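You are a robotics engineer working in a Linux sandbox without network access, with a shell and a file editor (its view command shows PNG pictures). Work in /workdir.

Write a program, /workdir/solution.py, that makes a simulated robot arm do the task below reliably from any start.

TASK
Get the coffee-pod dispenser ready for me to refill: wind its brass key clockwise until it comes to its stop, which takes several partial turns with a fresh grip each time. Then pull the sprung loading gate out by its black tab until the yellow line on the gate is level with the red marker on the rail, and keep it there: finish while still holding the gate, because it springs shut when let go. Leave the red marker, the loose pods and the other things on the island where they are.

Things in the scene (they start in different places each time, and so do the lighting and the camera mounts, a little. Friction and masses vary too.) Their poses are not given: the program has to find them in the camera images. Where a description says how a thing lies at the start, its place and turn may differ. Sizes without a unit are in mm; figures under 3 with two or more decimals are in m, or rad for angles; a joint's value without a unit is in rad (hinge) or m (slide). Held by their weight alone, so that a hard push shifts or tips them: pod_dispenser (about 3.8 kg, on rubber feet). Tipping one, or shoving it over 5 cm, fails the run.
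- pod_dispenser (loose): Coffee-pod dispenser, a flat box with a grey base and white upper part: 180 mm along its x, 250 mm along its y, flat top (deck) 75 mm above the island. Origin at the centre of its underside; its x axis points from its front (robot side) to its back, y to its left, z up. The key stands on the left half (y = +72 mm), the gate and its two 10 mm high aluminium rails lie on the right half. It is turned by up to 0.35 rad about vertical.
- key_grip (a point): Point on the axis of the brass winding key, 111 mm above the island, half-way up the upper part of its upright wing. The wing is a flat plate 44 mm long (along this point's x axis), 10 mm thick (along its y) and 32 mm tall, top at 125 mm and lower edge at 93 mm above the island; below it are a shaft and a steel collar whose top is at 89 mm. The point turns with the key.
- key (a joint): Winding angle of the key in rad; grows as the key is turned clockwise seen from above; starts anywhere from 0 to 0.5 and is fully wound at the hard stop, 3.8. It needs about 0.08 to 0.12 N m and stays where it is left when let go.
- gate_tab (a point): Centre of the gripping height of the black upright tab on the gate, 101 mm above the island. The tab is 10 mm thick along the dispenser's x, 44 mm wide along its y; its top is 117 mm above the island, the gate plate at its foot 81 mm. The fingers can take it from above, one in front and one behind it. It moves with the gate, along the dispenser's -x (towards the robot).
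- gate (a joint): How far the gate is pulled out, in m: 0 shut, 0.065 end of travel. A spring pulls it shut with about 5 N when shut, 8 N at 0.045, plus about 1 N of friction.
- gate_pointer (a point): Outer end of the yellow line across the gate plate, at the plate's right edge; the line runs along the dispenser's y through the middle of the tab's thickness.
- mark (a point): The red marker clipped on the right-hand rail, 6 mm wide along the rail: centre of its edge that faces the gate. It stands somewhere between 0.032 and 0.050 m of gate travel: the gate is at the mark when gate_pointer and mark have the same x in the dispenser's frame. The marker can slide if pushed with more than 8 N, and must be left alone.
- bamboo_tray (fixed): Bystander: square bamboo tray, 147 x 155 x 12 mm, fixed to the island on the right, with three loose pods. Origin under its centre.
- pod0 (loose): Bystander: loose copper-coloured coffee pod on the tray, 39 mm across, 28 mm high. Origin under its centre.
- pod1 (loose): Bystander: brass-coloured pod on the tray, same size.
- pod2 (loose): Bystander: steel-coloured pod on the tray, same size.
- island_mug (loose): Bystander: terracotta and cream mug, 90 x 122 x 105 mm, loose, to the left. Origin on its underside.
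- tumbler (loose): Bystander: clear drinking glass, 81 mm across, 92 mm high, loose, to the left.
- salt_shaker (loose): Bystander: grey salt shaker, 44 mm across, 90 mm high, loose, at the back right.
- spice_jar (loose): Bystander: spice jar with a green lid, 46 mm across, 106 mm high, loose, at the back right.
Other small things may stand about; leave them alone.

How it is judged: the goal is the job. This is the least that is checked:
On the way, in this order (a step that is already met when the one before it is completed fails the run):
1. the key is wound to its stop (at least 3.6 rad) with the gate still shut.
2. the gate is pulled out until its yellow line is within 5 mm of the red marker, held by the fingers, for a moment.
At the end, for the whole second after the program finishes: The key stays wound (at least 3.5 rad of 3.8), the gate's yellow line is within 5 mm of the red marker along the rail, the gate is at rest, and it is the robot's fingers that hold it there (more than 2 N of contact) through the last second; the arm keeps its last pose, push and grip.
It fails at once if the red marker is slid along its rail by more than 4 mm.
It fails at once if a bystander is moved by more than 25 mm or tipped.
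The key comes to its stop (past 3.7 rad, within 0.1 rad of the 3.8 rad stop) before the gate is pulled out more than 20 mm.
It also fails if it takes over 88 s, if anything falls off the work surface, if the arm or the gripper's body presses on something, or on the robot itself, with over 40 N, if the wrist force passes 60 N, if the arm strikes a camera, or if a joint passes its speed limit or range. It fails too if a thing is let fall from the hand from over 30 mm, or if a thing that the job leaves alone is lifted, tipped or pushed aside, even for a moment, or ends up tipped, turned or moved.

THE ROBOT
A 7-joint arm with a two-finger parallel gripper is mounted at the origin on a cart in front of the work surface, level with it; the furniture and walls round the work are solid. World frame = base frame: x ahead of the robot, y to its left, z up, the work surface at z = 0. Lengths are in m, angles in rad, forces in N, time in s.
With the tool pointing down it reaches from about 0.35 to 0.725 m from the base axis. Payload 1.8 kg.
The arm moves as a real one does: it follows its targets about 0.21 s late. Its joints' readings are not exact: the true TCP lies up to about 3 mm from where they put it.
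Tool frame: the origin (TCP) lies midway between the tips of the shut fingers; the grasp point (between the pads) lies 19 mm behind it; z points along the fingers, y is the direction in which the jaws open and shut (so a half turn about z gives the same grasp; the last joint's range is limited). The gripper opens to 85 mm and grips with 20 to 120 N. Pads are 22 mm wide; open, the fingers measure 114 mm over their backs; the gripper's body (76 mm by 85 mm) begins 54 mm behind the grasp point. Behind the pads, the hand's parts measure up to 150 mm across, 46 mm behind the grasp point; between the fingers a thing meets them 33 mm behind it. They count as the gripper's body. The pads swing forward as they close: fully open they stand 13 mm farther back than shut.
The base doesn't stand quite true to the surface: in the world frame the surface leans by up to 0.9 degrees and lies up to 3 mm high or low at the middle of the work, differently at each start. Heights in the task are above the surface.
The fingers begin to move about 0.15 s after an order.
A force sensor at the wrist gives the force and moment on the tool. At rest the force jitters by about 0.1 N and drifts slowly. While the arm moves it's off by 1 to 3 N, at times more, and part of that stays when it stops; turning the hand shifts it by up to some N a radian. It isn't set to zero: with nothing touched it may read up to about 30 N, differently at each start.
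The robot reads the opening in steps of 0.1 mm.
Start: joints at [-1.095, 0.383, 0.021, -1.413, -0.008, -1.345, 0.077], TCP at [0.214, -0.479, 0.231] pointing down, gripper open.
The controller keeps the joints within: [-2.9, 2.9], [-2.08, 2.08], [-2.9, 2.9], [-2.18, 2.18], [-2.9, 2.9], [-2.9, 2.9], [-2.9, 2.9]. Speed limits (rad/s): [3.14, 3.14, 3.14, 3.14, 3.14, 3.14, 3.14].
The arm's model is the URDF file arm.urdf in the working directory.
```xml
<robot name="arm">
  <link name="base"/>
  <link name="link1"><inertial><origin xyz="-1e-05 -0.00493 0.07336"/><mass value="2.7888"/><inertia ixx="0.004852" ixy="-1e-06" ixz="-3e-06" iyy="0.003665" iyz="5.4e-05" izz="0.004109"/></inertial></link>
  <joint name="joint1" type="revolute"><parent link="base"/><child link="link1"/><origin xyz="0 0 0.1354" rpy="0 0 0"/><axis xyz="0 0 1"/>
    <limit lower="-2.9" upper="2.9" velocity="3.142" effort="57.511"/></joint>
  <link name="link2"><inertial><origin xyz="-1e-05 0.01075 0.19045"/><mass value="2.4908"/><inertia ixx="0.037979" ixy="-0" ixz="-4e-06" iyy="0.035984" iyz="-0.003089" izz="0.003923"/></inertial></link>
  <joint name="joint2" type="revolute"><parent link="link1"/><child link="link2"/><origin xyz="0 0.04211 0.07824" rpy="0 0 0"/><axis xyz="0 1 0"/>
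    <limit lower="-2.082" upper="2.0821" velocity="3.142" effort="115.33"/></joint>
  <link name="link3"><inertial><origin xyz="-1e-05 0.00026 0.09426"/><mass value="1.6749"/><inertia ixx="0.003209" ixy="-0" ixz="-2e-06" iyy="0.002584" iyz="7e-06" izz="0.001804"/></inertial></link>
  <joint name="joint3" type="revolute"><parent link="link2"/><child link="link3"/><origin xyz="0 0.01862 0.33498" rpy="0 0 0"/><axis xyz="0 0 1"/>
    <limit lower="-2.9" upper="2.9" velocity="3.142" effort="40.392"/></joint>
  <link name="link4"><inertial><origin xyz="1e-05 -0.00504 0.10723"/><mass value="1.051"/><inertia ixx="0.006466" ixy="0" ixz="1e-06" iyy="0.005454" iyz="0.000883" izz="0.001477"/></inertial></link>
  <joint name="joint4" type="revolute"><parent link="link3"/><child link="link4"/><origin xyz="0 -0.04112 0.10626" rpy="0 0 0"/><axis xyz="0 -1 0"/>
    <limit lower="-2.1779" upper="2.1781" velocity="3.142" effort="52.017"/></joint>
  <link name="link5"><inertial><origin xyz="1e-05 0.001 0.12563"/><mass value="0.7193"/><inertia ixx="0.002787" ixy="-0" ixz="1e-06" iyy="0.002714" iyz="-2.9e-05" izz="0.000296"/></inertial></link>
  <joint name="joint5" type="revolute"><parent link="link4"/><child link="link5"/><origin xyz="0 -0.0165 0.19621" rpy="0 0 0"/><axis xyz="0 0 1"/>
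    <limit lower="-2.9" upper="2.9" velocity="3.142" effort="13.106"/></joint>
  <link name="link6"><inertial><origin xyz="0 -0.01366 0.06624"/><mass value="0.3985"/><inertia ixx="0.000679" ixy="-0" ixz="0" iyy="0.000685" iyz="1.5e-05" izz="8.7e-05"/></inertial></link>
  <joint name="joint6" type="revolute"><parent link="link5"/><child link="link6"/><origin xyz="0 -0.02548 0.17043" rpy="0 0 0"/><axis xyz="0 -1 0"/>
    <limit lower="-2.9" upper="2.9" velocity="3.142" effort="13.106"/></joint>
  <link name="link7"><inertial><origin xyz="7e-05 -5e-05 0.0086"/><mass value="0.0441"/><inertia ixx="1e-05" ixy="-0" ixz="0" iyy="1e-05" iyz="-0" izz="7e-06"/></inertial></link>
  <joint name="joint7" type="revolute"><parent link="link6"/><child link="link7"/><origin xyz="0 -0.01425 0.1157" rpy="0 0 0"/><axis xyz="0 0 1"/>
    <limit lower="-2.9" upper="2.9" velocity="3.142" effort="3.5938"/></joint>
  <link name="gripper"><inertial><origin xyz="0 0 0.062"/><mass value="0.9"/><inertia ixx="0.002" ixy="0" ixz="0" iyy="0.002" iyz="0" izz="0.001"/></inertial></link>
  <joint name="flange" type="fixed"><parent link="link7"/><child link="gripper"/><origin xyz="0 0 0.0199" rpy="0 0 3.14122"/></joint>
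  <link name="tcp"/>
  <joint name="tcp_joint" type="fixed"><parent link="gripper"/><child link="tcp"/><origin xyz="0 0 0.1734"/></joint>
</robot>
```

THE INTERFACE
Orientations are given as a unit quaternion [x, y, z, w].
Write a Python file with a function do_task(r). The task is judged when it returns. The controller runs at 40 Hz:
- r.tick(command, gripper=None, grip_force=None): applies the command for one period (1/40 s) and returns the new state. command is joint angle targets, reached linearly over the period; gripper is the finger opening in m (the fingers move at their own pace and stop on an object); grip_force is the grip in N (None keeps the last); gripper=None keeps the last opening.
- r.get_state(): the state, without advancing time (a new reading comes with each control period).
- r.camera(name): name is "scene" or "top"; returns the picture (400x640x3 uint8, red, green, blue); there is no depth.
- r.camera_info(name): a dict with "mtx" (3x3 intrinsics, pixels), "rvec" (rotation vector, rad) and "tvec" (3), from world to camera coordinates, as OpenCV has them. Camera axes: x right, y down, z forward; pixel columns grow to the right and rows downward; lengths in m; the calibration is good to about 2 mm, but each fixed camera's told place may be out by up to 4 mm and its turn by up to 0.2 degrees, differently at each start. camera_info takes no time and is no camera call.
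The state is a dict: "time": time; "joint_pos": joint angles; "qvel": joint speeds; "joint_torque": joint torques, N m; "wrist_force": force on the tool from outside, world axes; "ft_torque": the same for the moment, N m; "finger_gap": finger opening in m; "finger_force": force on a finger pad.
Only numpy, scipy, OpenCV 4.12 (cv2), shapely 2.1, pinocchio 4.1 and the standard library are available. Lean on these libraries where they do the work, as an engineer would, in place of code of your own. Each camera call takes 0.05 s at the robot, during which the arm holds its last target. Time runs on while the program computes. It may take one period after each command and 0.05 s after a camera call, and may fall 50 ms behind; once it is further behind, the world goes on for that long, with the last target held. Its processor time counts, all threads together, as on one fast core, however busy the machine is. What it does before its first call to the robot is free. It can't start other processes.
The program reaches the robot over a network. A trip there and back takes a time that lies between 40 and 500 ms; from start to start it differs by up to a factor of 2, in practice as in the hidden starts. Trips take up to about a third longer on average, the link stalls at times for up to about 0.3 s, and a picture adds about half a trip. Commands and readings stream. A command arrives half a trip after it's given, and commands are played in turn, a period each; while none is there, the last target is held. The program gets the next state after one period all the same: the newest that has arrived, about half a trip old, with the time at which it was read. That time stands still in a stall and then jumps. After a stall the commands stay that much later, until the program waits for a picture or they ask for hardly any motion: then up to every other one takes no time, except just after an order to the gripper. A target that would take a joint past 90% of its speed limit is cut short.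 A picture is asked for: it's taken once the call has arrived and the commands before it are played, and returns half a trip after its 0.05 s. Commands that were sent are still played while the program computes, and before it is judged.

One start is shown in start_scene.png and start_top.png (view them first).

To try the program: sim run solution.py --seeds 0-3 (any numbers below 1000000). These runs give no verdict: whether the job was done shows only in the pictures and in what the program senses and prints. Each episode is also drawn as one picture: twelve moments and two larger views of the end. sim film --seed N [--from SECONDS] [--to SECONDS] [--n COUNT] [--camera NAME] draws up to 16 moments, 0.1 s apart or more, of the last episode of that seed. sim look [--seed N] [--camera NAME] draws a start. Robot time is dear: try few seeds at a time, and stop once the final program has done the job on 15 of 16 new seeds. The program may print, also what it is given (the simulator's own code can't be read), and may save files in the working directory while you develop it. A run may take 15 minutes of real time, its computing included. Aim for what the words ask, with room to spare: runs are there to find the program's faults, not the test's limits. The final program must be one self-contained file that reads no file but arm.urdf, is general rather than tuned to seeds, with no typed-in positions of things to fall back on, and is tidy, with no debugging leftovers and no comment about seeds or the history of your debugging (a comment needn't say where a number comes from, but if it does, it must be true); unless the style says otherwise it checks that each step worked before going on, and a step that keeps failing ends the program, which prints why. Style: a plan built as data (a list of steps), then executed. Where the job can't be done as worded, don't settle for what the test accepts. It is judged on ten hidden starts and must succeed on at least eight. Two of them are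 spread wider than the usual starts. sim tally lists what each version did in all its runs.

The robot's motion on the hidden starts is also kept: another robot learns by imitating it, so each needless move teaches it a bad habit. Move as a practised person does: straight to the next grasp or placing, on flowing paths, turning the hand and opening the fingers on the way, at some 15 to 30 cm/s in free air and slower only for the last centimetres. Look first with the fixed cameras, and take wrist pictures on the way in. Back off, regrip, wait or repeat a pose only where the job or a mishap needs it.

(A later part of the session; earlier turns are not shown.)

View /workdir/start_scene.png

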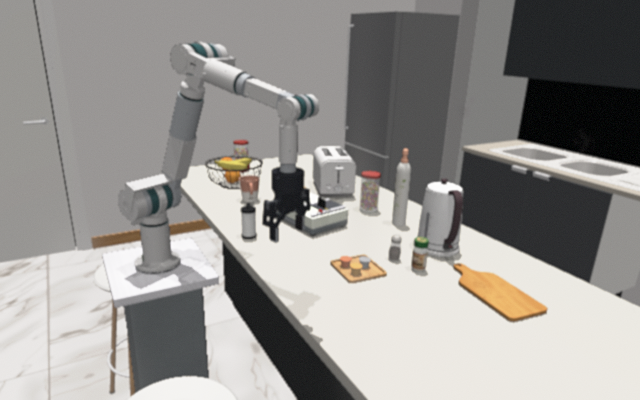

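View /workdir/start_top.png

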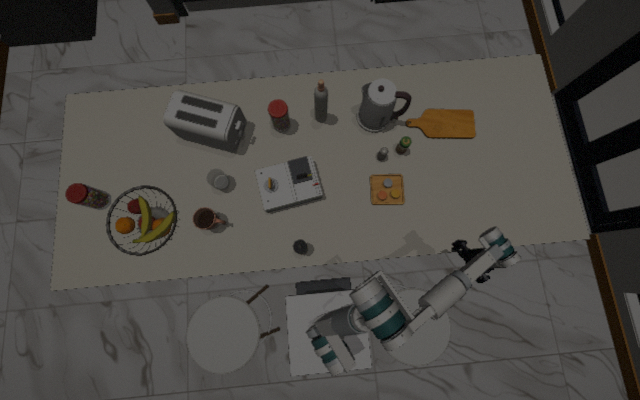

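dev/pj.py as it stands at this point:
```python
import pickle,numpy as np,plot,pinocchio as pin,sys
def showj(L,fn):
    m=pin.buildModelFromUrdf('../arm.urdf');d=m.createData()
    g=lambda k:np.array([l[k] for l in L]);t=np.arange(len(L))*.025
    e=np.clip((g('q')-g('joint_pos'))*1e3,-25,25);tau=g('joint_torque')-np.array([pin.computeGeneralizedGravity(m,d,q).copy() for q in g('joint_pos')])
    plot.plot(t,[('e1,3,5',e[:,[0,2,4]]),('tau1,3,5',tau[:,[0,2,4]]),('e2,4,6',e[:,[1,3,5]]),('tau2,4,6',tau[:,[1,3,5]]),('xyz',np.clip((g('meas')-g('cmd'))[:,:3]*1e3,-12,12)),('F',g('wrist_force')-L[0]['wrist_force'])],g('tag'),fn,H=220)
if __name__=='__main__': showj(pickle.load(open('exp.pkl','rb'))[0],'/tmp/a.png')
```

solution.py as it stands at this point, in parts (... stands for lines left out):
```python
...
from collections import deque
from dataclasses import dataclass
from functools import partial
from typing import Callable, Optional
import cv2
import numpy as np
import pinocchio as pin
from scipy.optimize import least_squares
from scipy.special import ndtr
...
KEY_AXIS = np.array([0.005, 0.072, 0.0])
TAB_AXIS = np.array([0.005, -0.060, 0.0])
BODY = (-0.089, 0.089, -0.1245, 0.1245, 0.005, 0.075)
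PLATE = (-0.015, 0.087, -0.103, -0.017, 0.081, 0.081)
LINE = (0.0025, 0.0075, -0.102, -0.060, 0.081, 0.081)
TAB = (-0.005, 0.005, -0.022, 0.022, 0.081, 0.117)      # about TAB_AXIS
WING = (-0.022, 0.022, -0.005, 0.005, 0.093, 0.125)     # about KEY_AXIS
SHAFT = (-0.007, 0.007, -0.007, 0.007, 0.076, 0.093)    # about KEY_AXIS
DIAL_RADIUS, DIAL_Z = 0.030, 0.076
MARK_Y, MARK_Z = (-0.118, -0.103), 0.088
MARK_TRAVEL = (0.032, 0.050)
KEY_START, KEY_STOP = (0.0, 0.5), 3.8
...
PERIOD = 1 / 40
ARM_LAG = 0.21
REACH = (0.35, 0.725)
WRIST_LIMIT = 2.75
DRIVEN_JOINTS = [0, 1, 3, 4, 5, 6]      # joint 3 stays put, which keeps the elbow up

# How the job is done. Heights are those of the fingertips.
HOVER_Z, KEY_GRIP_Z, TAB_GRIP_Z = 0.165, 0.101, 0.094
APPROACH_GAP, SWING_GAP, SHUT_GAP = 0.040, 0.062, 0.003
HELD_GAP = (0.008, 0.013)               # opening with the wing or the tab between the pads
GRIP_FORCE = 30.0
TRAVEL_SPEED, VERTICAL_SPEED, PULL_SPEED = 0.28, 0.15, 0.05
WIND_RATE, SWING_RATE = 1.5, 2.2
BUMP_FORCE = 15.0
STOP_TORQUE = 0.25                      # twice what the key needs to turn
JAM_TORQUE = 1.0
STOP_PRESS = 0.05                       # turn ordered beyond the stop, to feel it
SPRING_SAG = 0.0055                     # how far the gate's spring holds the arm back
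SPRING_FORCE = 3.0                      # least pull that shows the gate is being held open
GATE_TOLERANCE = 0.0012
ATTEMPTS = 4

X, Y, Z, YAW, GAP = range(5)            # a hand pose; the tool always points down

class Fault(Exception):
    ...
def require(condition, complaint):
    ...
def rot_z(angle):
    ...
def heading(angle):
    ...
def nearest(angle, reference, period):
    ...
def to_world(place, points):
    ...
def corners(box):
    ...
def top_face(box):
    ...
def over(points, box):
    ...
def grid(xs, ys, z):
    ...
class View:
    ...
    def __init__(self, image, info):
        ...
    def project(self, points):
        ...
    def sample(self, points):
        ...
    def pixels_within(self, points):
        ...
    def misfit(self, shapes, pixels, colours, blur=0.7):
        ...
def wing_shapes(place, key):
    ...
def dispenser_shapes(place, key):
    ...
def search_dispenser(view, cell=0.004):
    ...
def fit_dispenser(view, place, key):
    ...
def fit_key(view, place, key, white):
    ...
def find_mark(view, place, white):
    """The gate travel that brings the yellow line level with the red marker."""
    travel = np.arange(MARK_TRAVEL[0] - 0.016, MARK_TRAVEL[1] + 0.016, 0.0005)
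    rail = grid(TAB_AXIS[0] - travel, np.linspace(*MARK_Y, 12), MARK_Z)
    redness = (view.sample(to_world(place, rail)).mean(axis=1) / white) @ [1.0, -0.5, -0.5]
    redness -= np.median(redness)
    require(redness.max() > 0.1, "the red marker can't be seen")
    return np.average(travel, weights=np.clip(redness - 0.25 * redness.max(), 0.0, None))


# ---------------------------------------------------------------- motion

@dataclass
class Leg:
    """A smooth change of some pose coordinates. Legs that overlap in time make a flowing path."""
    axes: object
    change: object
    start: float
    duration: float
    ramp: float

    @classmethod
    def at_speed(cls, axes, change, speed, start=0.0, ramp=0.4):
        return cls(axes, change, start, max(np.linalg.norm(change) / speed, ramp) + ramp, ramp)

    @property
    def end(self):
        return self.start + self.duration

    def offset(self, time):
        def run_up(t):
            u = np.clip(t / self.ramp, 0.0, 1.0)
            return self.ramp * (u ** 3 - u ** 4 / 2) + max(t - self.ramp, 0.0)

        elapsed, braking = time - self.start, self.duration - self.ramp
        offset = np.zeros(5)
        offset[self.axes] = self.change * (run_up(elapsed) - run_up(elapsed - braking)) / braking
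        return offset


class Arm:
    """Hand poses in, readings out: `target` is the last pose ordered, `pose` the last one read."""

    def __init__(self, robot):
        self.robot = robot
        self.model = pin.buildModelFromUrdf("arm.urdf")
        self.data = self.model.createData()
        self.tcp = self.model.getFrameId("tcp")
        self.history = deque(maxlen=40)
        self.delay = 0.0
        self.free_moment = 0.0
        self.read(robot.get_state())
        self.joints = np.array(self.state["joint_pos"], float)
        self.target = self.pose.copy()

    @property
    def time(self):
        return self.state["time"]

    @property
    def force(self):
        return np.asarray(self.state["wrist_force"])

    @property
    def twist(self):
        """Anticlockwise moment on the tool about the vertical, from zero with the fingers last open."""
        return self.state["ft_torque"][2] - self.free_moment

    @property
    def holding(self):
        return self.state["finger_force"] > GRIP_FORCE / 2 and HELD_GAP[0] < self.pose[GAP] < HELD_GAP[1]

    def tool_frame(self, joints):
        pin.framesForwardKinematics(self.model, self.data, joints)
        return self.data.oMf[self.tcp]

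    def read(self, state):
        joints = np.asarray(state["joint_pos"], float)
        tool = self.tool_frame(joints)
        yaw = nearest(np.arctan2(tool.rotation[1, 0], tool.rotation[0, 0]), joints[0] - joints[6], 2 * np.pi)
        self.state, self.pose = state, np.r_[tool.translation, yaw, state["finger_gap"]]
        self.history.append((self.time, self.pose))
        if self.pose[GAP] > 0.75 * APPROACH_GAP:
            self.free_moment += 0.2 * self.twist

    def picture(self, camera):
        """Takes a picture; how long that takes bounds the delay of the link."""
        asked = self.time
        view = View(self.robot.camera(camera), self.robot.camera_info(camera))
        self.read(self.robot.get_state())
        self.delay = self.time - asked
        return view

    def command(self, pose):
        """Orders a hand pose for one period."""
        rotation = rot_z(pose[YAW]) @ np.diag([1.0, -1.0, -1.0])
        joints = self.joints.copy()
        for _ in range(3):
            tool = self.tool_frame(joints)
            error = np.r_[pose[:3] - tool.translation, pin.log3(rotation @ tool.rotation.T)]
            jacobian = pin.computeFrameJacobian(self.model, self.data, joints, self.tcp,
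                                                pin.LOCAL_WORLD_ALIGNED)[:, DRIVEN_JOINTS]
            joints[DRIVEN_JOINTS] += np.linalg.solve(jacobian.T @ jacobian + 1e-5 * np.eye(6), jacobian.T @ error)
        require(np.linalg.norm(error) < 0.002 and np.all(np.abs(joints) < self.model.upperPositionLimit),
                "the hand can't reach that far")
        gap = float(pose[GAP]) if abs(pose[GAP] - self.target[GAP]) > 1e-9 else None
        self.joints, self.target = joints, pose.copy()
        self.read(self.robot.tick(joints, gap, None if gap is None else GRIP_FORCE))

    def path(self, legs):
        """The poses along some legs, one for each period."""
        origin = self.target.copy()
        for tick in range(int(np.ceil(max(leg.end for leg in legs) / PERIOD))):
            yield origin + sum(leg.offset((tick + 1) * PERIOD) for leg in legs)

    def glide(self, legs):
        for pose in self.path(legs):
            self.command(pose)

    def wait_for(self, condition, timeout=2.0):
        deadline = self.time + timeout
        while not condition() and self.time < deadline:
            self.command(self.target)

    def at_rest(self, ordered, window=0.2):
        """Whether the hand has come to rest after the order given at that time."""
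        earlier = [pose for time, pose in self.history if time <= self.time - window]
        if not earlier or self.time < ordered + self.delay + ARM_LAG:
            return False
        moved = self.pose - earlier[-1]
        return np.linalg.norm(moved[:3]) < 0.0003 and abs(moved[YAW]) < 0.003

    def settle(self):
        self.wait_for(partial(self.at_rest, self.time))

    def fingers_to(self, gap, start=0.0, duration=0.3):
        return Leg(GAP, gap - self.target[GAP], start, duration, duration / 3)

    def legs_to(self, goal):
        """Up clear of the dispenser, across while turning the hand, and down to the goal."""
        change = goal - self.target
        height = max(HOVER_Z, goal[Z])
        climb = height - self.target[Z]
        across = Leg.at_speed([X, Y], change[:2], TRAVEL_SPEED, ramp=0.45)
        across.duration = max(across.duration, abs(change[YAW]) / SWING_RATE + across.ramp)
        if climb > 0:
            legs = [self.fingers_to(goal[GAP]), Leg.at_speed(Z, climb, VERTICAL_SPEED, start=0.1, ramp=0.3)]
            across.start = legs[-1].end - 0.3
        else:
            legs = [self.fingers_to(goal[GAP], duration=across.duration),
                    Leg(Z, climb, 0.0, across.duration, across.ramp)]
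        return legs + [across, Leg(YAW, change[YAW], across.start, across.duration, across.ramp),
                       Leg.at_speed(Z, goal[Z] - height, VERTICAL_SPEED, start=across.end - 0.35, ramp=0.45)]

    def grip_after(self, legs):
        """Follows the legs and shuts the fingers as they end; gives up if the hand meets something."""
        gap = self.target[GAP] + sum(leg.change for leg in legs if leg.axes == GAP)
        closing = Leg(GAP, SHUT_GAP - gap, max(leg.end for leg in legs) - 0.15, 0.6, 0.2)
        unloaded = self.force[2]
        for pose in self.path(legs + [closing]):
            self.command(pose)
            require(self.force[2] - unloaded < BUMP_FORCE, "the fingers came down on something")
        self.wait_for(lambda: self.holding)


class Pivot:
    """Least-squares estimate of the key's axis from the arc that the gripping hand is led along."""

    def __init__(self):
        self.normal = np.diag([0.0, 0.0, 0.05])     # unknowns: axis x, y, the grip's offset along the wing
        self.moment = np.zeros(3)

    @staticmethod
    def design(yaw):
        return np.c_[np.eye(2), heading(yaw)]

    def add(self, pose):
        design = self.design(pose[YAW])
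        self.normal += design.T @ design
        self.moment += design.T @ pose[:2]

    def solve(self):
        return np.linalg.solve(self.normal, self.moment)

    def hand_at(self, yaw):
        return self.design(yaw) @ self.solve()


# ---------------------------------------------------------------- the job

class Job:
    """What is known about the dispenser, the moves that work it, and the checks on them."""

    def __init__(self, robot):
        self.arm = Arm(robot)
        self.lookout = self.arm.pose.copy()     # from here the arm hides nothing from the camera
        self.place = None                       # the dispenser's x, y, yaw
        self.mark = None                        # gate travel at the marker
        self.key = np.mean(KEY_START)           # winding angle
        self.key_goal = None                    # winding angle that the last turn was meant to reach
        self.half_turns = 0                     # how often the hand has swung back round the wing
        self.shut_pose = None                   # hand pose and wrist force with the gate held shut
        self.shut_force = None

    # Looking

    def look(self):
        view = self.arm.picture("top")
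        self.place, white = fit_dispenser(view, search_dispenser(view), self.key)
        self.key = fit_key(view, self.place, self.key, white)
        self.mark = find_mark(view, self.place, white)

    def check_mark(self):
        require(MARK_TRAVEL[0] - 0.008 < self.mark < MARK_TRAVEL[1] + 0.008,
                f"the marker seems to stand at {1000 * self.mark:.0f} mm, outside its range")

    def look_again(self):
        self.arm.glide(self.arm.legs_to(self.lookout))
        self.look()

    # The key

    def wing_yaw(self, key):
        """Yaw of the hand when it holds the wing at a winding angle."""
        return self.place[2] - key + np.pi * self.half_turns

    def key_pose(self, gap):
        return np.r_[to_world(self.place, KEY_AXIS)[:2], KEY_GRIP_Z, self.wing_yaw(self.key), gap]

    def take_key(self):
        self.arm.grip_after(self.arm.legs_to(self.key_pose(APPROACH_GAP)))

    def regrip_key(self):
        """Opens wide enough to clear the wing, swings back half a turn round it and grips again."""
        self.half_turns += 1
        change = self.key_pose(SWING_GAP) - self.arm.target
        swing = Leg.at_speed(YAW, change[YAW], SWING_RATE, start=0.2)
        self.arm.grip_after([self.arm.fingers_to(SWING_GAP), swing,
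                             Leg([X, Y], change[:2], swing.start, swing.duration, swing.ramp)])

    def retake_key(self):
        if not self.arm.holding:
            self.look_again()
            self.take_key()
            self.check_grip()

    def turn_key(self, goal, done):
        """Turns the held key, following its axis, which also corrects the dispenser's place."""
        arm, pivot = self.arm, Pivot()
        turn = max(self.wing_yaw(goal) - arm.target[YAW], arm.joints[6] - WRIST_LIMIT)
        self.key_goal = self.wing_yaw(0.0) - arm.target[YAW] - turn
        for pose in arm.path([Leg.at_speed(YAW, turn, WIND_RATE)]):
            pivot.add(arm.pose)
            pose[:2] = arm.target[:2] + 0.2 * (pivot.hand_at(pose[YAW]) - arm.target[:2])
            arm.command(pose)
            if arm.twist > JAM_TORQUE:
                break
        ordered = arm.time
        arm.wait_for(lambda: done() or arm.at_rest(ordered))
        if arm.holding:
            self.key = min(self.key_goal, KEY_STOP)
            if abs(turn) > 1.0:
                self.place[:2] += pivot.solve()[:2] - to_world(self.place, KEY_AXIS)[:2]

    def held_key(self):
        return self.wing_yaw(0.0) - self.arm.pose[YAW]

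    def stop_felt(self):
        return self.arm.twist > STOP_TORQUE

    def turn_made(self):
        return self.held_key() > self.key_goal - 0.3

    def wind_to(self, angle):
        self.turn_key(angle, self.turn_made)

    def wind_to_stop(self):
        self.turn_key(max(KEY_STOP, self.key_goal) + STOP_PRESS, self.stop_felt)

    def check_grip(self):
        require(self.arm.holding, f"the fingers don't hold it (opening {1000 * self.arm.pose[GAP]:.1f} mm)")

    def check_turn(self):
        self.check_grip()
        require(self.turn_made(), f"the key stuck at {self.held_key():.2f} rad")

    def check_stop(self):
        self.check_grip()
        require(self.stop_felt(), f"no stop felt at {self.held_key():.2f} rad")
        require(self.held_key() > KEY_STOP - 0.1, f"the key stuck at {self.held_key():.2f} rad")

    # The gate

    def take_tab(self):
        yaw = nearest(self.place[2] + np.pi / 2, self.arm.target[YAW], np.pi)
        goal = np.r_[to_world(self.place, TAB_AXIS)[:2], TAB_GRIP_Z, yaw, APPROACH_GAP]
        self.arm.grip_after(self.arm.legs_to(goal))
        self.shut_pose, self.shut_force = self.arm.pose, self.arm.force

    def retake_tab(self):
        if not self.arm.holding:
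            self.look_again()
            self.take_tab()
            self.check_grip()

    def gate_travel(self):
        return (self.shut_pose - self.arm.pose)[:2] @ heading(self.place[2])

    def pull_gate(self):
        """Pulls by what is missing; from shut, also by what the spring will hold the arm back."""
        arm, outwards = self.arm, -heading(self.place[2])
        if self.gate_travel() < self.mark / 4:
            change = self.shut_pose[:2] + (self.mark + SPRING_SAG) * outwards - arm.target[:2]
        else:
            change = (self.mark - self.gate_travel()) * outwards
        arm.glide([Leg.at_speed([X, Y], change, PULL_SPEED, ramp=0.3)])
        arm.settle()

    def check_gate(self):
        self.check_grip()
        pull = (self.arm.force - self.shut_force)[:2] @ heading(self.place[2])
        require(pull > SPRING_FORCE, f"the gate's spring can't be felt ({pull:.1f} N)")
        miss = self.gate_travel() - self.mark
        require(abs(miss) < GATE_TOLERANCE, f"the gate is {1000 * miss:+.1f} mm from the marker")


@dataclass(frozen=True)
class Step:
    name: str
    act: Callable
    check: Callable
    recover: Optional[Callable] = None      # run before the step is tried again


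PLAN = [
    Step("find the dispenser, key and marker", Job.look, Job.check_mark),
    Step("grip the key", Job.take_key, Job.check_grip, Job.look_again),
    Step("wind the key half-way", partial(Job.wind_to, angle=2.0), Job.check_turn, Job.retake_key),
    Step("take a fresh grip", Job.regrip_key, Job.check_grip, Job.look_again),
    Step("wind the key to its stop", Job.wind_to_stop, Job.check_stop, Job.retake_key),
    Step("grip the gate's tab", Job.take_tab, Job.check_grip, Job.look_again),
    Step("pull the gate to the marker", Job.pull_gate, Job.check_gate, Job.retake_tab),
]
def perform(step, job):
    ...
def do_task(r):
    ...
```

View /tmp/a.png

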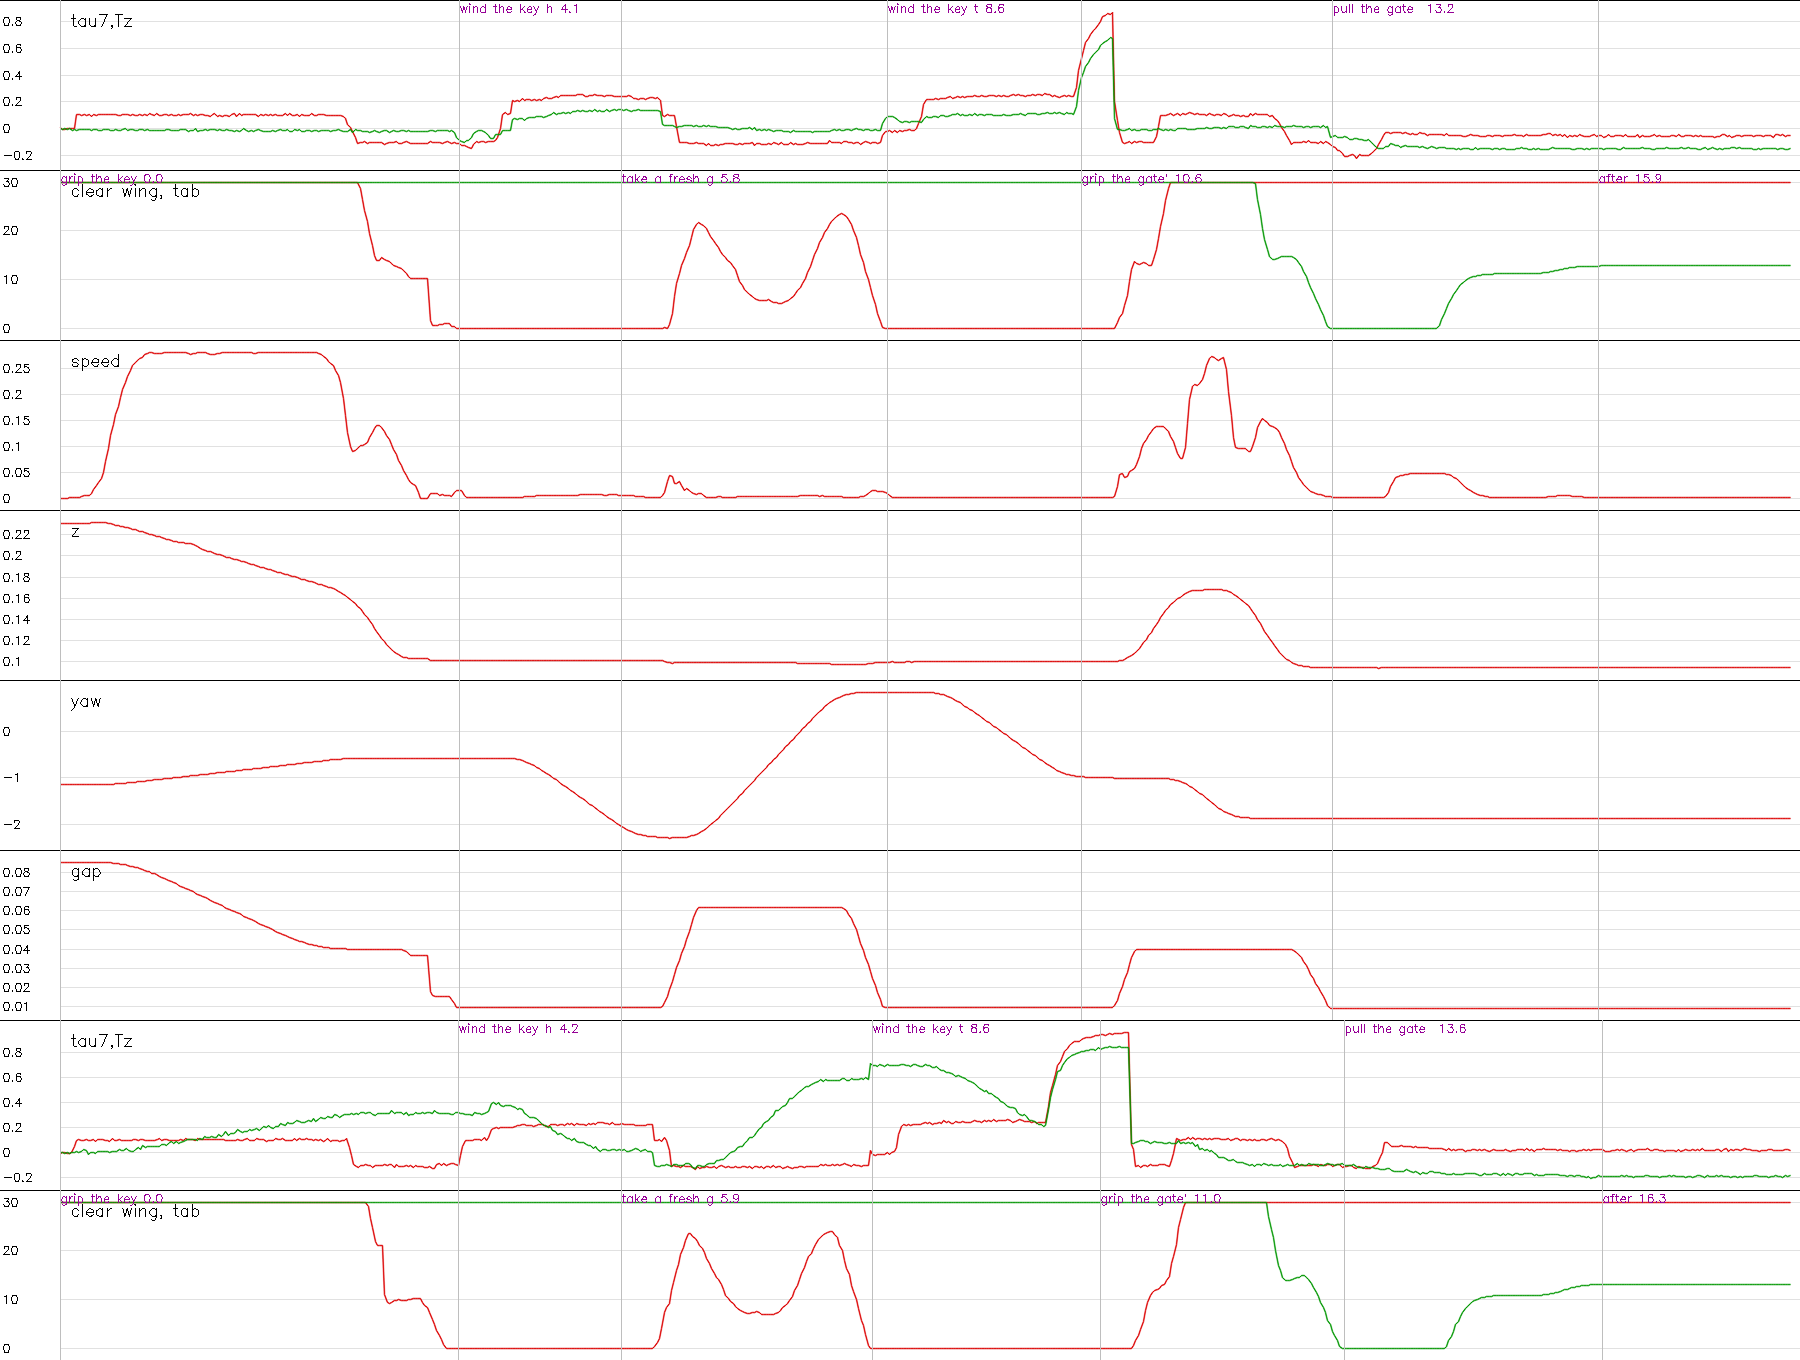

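```bash
cd /workdir; python3 - <<'E'
s=open('solution.py').read()
def rep(a,b):
    global s
    assert s.count(a)==1,a
    s=s.replace(a,b)
def between(a,b,new):
    global s
    i=s.index(a);j=s.index(b,i);s=s[:i]+new+s[j:]
rep("0.165, 0.101, 0.094","0.165, 0.103, 0.095")
rep("0.040, 0.062, 0.003","0.040, 0.068, 0.003")
between("STOP_TORQUE =","STOP_PRESS","STOP_TORQUE, JAM_TORQUE = 0.45, 1.3     # at the last joint; winding takes about 0.25\n")
rep("SPRING_SAG = 0.0055 ","SPRING_SAG = 0.007  ")
rep("        self.free_moment = 0.0\n","        self.free_force = np.zeros(3)\n")
rep('''        """Anticlockwise moment on the tool about the vertical, from zero with the fingers last open."""
        return self.state["ft_torque"][2] - self.free_moment
''','''        """Clockwise torque of the last joint; unlike the wrist sensor's, its zero holds as the hand turns."""
        return self.state["joint_torque"][6]
''')
rep("            self.free_moment += 0.2 * self.twist\n","            self.free_force += 0.3 * (self.force - self.free_force)\n")
rep("across.start = legs[-1].end - 0.3","across.start = legs[-1].end - 0.36")
rep("start=across.end - 0.35,","start=across.end - 0.45,")
rep('''        self.shut_pose = None                   # hand pose and wrist force with the gate held shut
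        self.shut_force = None
''','''        self.shut_pose = None                   # hand pose with the tab held and the gate shut
''')
rep("self.shut_pose, self.shut_force = self.arm.pose, self.arm.force","self.shut_pose = self.arm.pose")
rep("(self.arm.force - self.shut_force)","(self.arm.force - self.arm.free_force)")
between("    def key_pose(","    def held_key",'''    def take_key(self, half_turns):
        """Grips the wing. A hand that holds it already opens and swings back round it, without lifting."""
        arm, self.half_turns = self.arm, half_turns
        goal = np.r_[to_world(self.place, KEY_AXIS)[:2], KEY_GRIP_Z, self.wing_yaw(self.key), APPROACH_GAP]
        arm.grip_after(arm.legs_round(goal) if arm.holding else arm.legs_to(goal))

    def retake_key(self):
        if not self.arm.holding:
            self.look_again()
            self.take_key(self.half_turns)
            self.check_grip()

    def turn_key(self, goal, done):
        """Turns the held key, following its axis, which also corrects the dispenser's place."""
        arm, pivot = self.arm, Pivot()
        turn = max(self.wing_yaw(goal) - arm.target[YAW], arm.joints[6] - WRIST_LIMIT)
        self.key_goal = self.wing_yaw(0.0) - arm.target[YAW] - turn
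        for pose in arm.path([Leg.at_speed(YAW, turn, WIND_RATE)]):
            self.check_grip()
            self.key = self.held_key()
            if arm.twist > JAM_TORQUE and not self.turn_made():
                arm.glide([Leg.at_speed(YAW, arm.pose[YAW] - arm.target[YAW], SWING_RATE, ramp=0.15)])
                arm.settle()
                raise Fault(f"the key jammed at {self.key:.2f} rad")
            pivot.add(arm.pose)
            pose[:2] = arm.target[:2] + 0.2 * (pivot.hand_at(pose[YAW]) - arm.target[:2])
            arm.command(pose)
        ordered = arm.time
        arm.wait_for(lambda: done() or arm.at_rest(ordered))
        self.key = min(self.key_goal, KEY_STOP)
        if abs(turn) > 1.0:     # a shorter arc doesn't show the axis
            self.place[:2] += pivot.axis() - to_world(self.place, KEY_AXIS)[:2]

''')
rep('''    def grip_after(''','''    def legs_round(self, goal):
        """Open wide, and turn on the spot to the goal."""
        change = goal - self.target
        swing = Leg.at_speed(YAW, change[YAW], SWING_RATE, start=0.2)
        return [self.fingers_to(SWING_GAP), swing, Leg([X, Y], change[:2], swing.start, swing.duration, swing.ramp)]

    def grip_after(''')
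between("    def solve(self):","\n\n# ------",'''    def axis(self):
        return np.linalg.solve(self.normal, self.moment)[:2]

    def hand_at(self, yaw):
        return self.design(yaw) @ np.linalg.solve(self.normal, self.moment)
''')
rep('"grip the key", Job.take_key,','"grip the key", partial(Job.take_key, half_turns=0),')
rep('Job.regrip_key,','partial(Job.take_key, half_turns=1),')
open('solution.py','w').write(s)
E
mkdir -p dev/looks; for s in $(seq 100 147); do echo $s; done | xargs -P3 -I{} sh -c 'sim look --seed {} --camera top >/dev/null; mv pics/look_{}.png dev/looks/'
cd dev; cat > tl.py <<'E'
import sys;sys.path.insert(0,'..')
from solution import *
import solution,pickle,glob
info=pickle.load(open('data/s3.pkl','rb'))['top_info'];tiles=[]
req=solution.require
def rq(c,m):
    if 'match' in m: print(m[-6:],end=' ')
    req(c,m)
solution.require=rq
for f in sorted(glob.glob('looks/*.png')):
    im=cv2.imread(f)[...,::-1];v=View(im,info);p0=search_dispenser(v);p,w=fit_dispenser(v,p0,.25);k=fit_key(v,p,.25,w);m=find_mark(v,p,w)
    print(f[-7:-4],p.round(3),(p-p0).round(3),round(k,2),round(m*1e3,1),w)
    P=to_world(p,grid(np.arange(.11,-.11,-.00125),np.arange(.14,-.14,-.00125),.085));t=np.clip(v.sample(P)/w.mean()*200,0,255).astype(np.uint8)[...,::-1].copy()
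    px=lambda q:(int((.14-q[1])/.00125),int((.11-q[0])/.00125))
    cv2.line(t,px([.005-m,-.12]),px([.005-m,-.14]),(255,0,0));cv2.line(t,px([.005-m,-.07]),px([.005-m,-.09]),(255,0,0))
    for s in(1,-1): cv2.line(t,px(KEY_AXIS[:2]+[.008,0]+s*.03*heading(-k)),px(KEY_AXIS[:2]+[.008,0]+s*.05*heading(-k)),(255,0,0))
    tiles.append(t)
cv2.imwrite('/tmp/a.png',np.vstack([np.hstack(tiles[i:i+8]) for i in range(0,48,8)]))
E
python3 tl.py
```

View /tmp/a.png

```text
mv: cannot stat 'pics/look_102.png': No such file or directory
mv: cannot stat 'pics/look_101.png': No such file or directory
mv: cannot stat 'pics/look_100.png': No such file or directory
mv: cannot stat 'pics/look_103.png': No such file or directory
mv: cannot stat 'pics/look_104.png': No such file or directory
mv: cannot stat 'pics/look_105.png': No such file or directory
mv: cannot stat 'pics/look_106.png': No such file or directory
mv: cannot stat 'pics/look_108.png': No such file or directory
mv: cannot stat 'pics/look_107.png': No such file or directory
mv: cannot stat 'pics/look_110.png': No such file or directory
mv: cannot stat 'pics/look_109.png': No such file or directory
mv: cannot stat 'pics/look_111.png': No such file or directory
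mv: cannot stat 'pics/look_112.png': No such file or directory
mv: cannot stat 'pics/look_113.png': No such file or directory
mv: cannot stat 'pics/look_114.png': No such file or directory
mv: cannot stat 'pics/look_115.png': No such file or directory
mv: cannot stat 'pics/look_116.png': No such file or directory
mv: cannot stat 'pics/look_117.png': No such file or directory
mv: cannot stat 'pics/look_118.png': No such file or directory
mv: cannot stat 'pics/look_119.png': No such file or directory
mv: cannot stat 'pics/look_120.png': No such file or directory
mv: cannot stat 'pics/look_121.png': No such file or directory
mv: cannot stat 'pics/look_122.png': No such file or directory
mv: cannot stat 'pics/look_123.png': No such file or directory
mv: cannot stat 'pics/look_124.png': No such file or directory
mv: cannot stat 'pics/look_125.png': No such file or directory
mv: cannot stat 'pics/look_126.png': No such file or directory
mv: cannot stat 'pics/look_127.png': No such file or directory
mv: cannot stat 'pics/look_128.png': No such file or directory
mv: cannot stat 'pics/look_129.png': No such file or directory
mv: cannot stat 'pics/look_131.png': No such file or directory
mv: cannot stat 'pics/look_130.png': No such file or directory
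mv: cannot stat 'pics/look_132.png': No such file or directory
mv: cannot stat 'pics/look_133.png': No such file or directory
mv: cannot stat 'pics/look_134.png': No such file or directory
mv: cannot stat 'pics/look_135.png': No such file or directory
mv: cannot stat 'pics/look_136.png': No such file or directory
mv: cannot stat 'pics/look_137.png': No such file or directory
mv: cannot stat 'pics/look_138.png': No such file or directory
mv: cannot stat 'pics/look_139.png': No such file or directory
mv: cannot stat 'pics/look_140.png': No such file or directory
mv: cannot stat 'pics/look_141.png': No such file or directory
mv: cannot stat 'pics/look_142.png': No such file or directory
mv: cannot stat 'pics/look_143.png': No such file or directory
mv: cannot stat 'pics/look_144.png': No such file or directory
mv: cannot stat 'pics/look_145.png': No such file or directory
mv: cannot stat 'pics/look_146.png': No such file or directory
mv: cannot stat 'pics/look_147.png': No such file or directory
Traceback (most recent call last):
  File "/workdir/dev/tl.py", line 18, in <module>
    cv2.imwrite('/tmp/a.png',np.vstack([np.hstack(tiles[i:i+8]) for i in range(0,48,8)]))
                                        ~~~~~~~~~^^^^^^^^^^^^^^
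ValueError: need at least one array to concatenate
```

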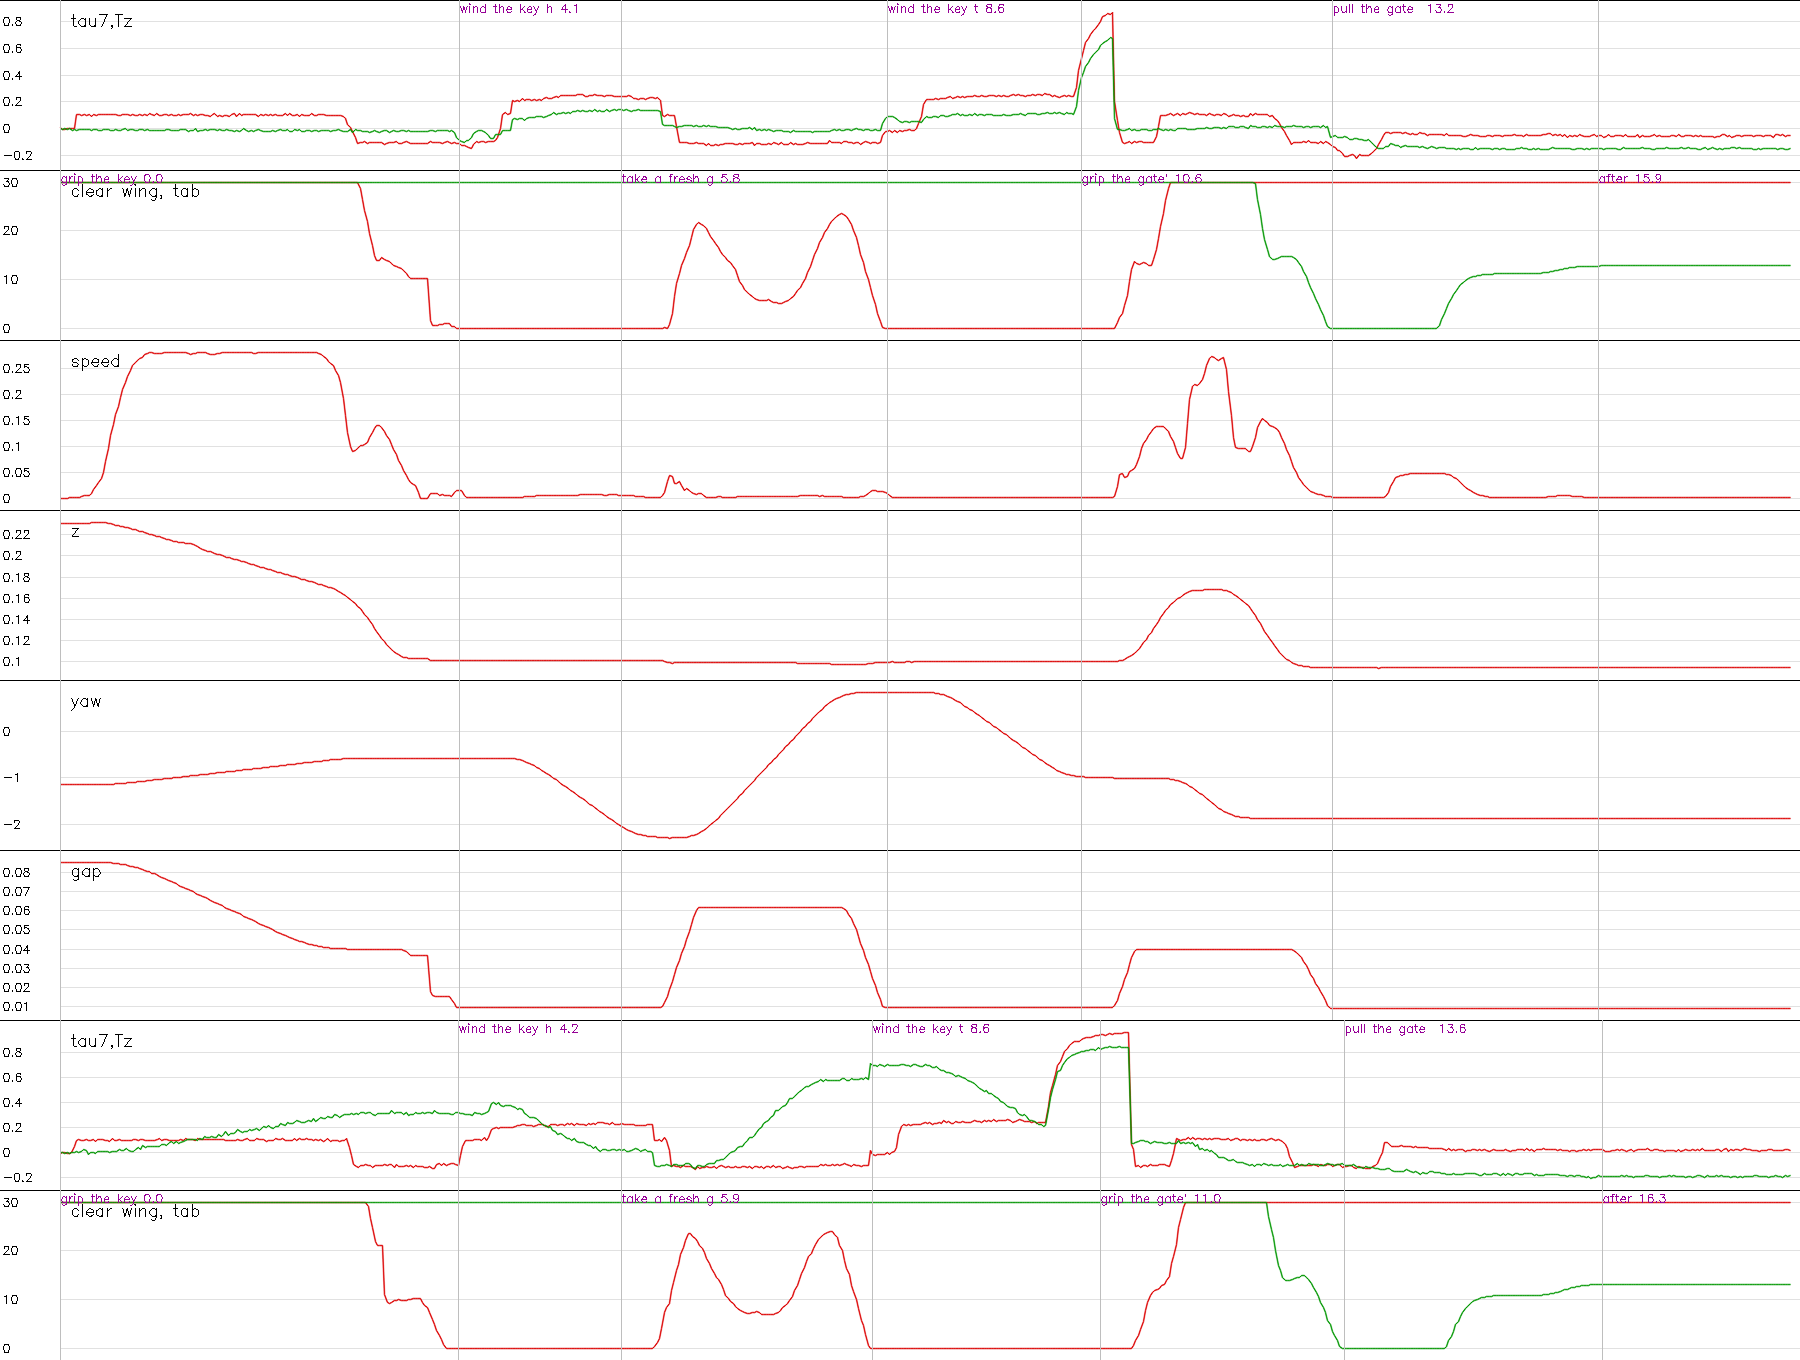

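```bash
cd /workdir; ls pics | tr '\n' ' '; for f in pics/look_*.png; do n=${f#pics/look_}; n=${n%.png}; [ $n -gt 2 ] && cp $f dev/looks/$(printf %03d $n).png; done; cd dev; ls looks | wc -l; python3 tl.py
```

View /tmp/a.png

```text
film_6_0.png film_6_1.png film_6_2.png film_6_3.png film_6_4.png film_6_5.png film_7_3.png film_9_4.png film_9_5.png look_1.png look_10.png look_11.png look_12.png look_13.png look_14.png look_15.png look_16.png look_17.png look_18.png look_19.png look_2.png look_20.png look_21.png look_22.png look_23.png look_24.png look_25.png look_26.png look_27.png look_28.png look_29.png look_3.png look_30.png look_31.png look_32.png look_33.png look_34.png look_35.png look_36.png look_37.png look_38.png look_39.png look_4.png look_40.png look_41.png look_42.png look_43.png look_44.png look_45.png look_46.png look_47.png look_48.png look_49.png look_5.png look_50.png look_6.png look_7.png look_8.png look_9.png 48
 0.90) 003 [ 0.578 -0.072  0.097] [-0.004 -0.001  0.022] 0.16 46.7 [117. 111. 103.]
 0.90) 004 [ 0.57   0.054 -0.126] [-0.003  0.     0.024] 0.3 39.6 [122. 115. 111.]
 0.91) 005 [ 0.589 -0.016 -0.233] [-0.001  0.002 -0.008] 0.47 41.5 [118. 114. 111.]
 0.93) 006 [0.481 0.052 0.237] [-0.001 -0.003  0.012] 0.41 33.0 [116. 113. 108.]
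 0.92) 007 [0.519 0.101 0.022] [-0.002 -0.001  0.022] 0.19 34.5 [116.  114.5 111. ]
 0.92) 008 [ 0.488 -0.071 -0.37 ] [-0.002  0.002  0.005] 0.16 44.2 [130. 125. 120.]
 0.91) 009 [ 0.622  0.004 -0.04 ] [ 0.001  0.002 -0.04 ] 0.44 33.0 [104. 102.  92.]
 0.93) 010 [ 0.478 -0.086  0.089] [-0.001  0.     0.014] 0.23 31.5 [101.  98.  96.]
 0.92) 011 [ 0.49  -0.033 -0.211] [-0.003 -0.001  0.014] 0.12 32.3 [110. 111. 104.]
 0.92) 012 [ 0.53   0.157 -0.128] [-0.002  0.     0.022] 0.27 34.2 [120. 118. 114.]
 0.89) 013 [ 0.523  0.069 -0.044] [-0.003 -0.003  0.031] 0.11 45.8 [99. 95. 83.]
 0.80) 014 [ 0.59  -0.152  0.048] [ 0.001  0.002 -0.027] 0.39 35.4 [91. 83. 75.]
 0.93) 015 [ 0.616  0.02  -0.397] [-0.001  0.001 -0.022] -0.01 39.5 [99. 94. 85.]
 0.92) 016 [ 0.656 -0.098  0.031] [-0.001 -0.     0.031] 0.21 49.0 [107. 104. 101.]
 0.91) 017 [ 0.549 -0.014  0.118] [-0.005 -0.001  0.043] 0.28 42.6 [107. 106. 102.]
 0.93) 018 [ 0.572 -0.071  0.16 ] [-0.003 -0.002  0.01 ] -0.01 33.4 [108. 106. 100.]
 0.93) 019 [0.47  0.041 0.318] [-0.003 -0.     0.018] 0.26 41.7 [116. 112. 109.]
 0.80) 020 [ 0.538 -0.011 -0.124] [-0.001 -0.001  0.026] 0.25 39.5 [100.  96.  91.]
 0.92) 021 [ 0.603  0.092 -0.212] [ 0.    -0.002  0.013] 0.23 31.9 [100.  96.  88.]
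 0.91) 022 [ 0.509  0.021 -0.195] [-0.003  0.     0.03 ] 0.37 31.2 [124. 123. 121.]
 0.92) 023 [ 0.629 -0.04   0.099] [-0.003 -0.001  0.024] 0.27 41.2 [118. 115. 113.]
 0.92) 024 [ 0.509 -0.007  0.171] [-0.    -0.001  0.021] 0.28 45.5 [104. 100.  94.]
 0.92) 025 [ 0.584 -0.119 -0.121] [-0.003 -0.001  0.029] 0.39 39.9 [107. 106.  97.]
 0.86) 026 [ 0.482 -0.048 -0.26 ] [ 0.002  0.002 -0.035] 0.05 44.6 [105. 100.  91.]
 0.91) 027 [0.619 0.118 0.063] [-0.001  0.001 -0.012] 0.3 47.2 [125.  121.  113.5]
 0.91) 028 [ 0.557  0.096 -0.255] [-0.002 -0.    -0.03 ] 0.06 45.8 [107. 103.  99.]
 0.91) 029 [0.46  0.106 0.339] [-0.001  0.    -0.036] 0.05 32.7 [109. 106. 101.]
 0.91) 030 [ 0.63  -0.085  0.276] [-0.     0.001 -0.024] 0.15 42.0 [103. 102.  98.]
 0.93) 031 [ 0.646  0.05  -0.06 ] [-0.003 -0.     0.015] 0.04 42.0 [125. 124. 120.]
 0.90) 032 [ 0.597 -0.011  0.307] [-0.002  0.001  0.007] 0.36 44.8 [109.5 106.   99. ]
 0.91) 033 [ 0.485  0.048 -0.057] [-0.003  0.002  0.018] 0.37 39.7 [107. 105. 100.]
 0.92) 034 [ 0.583  0.03  -0.297] [-0.001 -0.001  0.003] 0.01 48.1 [103. 100.  97.]
 0.83) 035 [0.599 0.037 0.222] [ 0.001 -0.    -0.003] 0.4 43.2 [98. 90. 83.]
 0.89) 036 [ 0.53  -0.079  0.089] [-0.    -0.001  0.014] 0.3 35.2 [106.  100.5  91. ]
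 0.93) 037 [0.478 0.037 0.081] [ 0.    -0.001  0.006] 0.14 45.8 [119. 116. 110.]
 0.87) 038 [ 0.616 -0.051  0.308] [ 0.002 -0.002  0.008] 0.11 34.1 [118. 110.  93.]
 0.93) 039 [ 0.467 -0.097 -0.132] [-0.003 -0.001  0.018] 0.41 40.3 [109. 105.  99.]
 0.93) 040 [ 0.49  -0.093  0.098] [-0.001  0.     0.023] 0.22 39.6 [102. 100.  98.]
 0.91) 041 [0.621 0.146 0.337] [ 0.001 -0.001 -0.038] 0.41 41.5 [115. 113. 107.]
 0.91) 042 [ 0.487  0.107 -0.393] [-0.001 -0.001 -0.018] 0.48 33.1 [117. 114. 109.]
 0.89) 043 [ 0.506  0.073 -0.216] [-0.003 -0.002  0.009] 0.27 40.2 [96. 94. 87.]
 0.90) 044 [ 0.513  0.148 -0.17 ] [-0.001  0.    -0.02 ] 0.22 40.8 [102.  95.  81.]
 0.91) 045 [ 0.622 -0.012  0.331] [-0.    -0.003  0.031] 0.37 46.9 [116. 113. 104.]
 0.91) 046 [ 0.546 -0.012  0.105] [-0.001  0.001 -0.045] 0.33 47.3 [108. 105.  98.]
 0.93) 047 [ 0.536 -0.176 -0.286] [-0.     0.001  0.014] 0.13 32.1 [113. 108. 104.]
 0.92) 048 [ 0.605  0.088 -0.249] [-0.005 -0.001  0.051] 0.41 43.5 [101.  99.  97.]
 0.87) 049 [ 0.544 -0.059 -0.103] [-0.     0.003 -0.028] 0.42 33.6 [105.  99.  90.]
 0.93) 050 [0.489 0.194 0.157] [-0.002  0.     0.007] 0.36 35.6 [110. 107. 101.]
```

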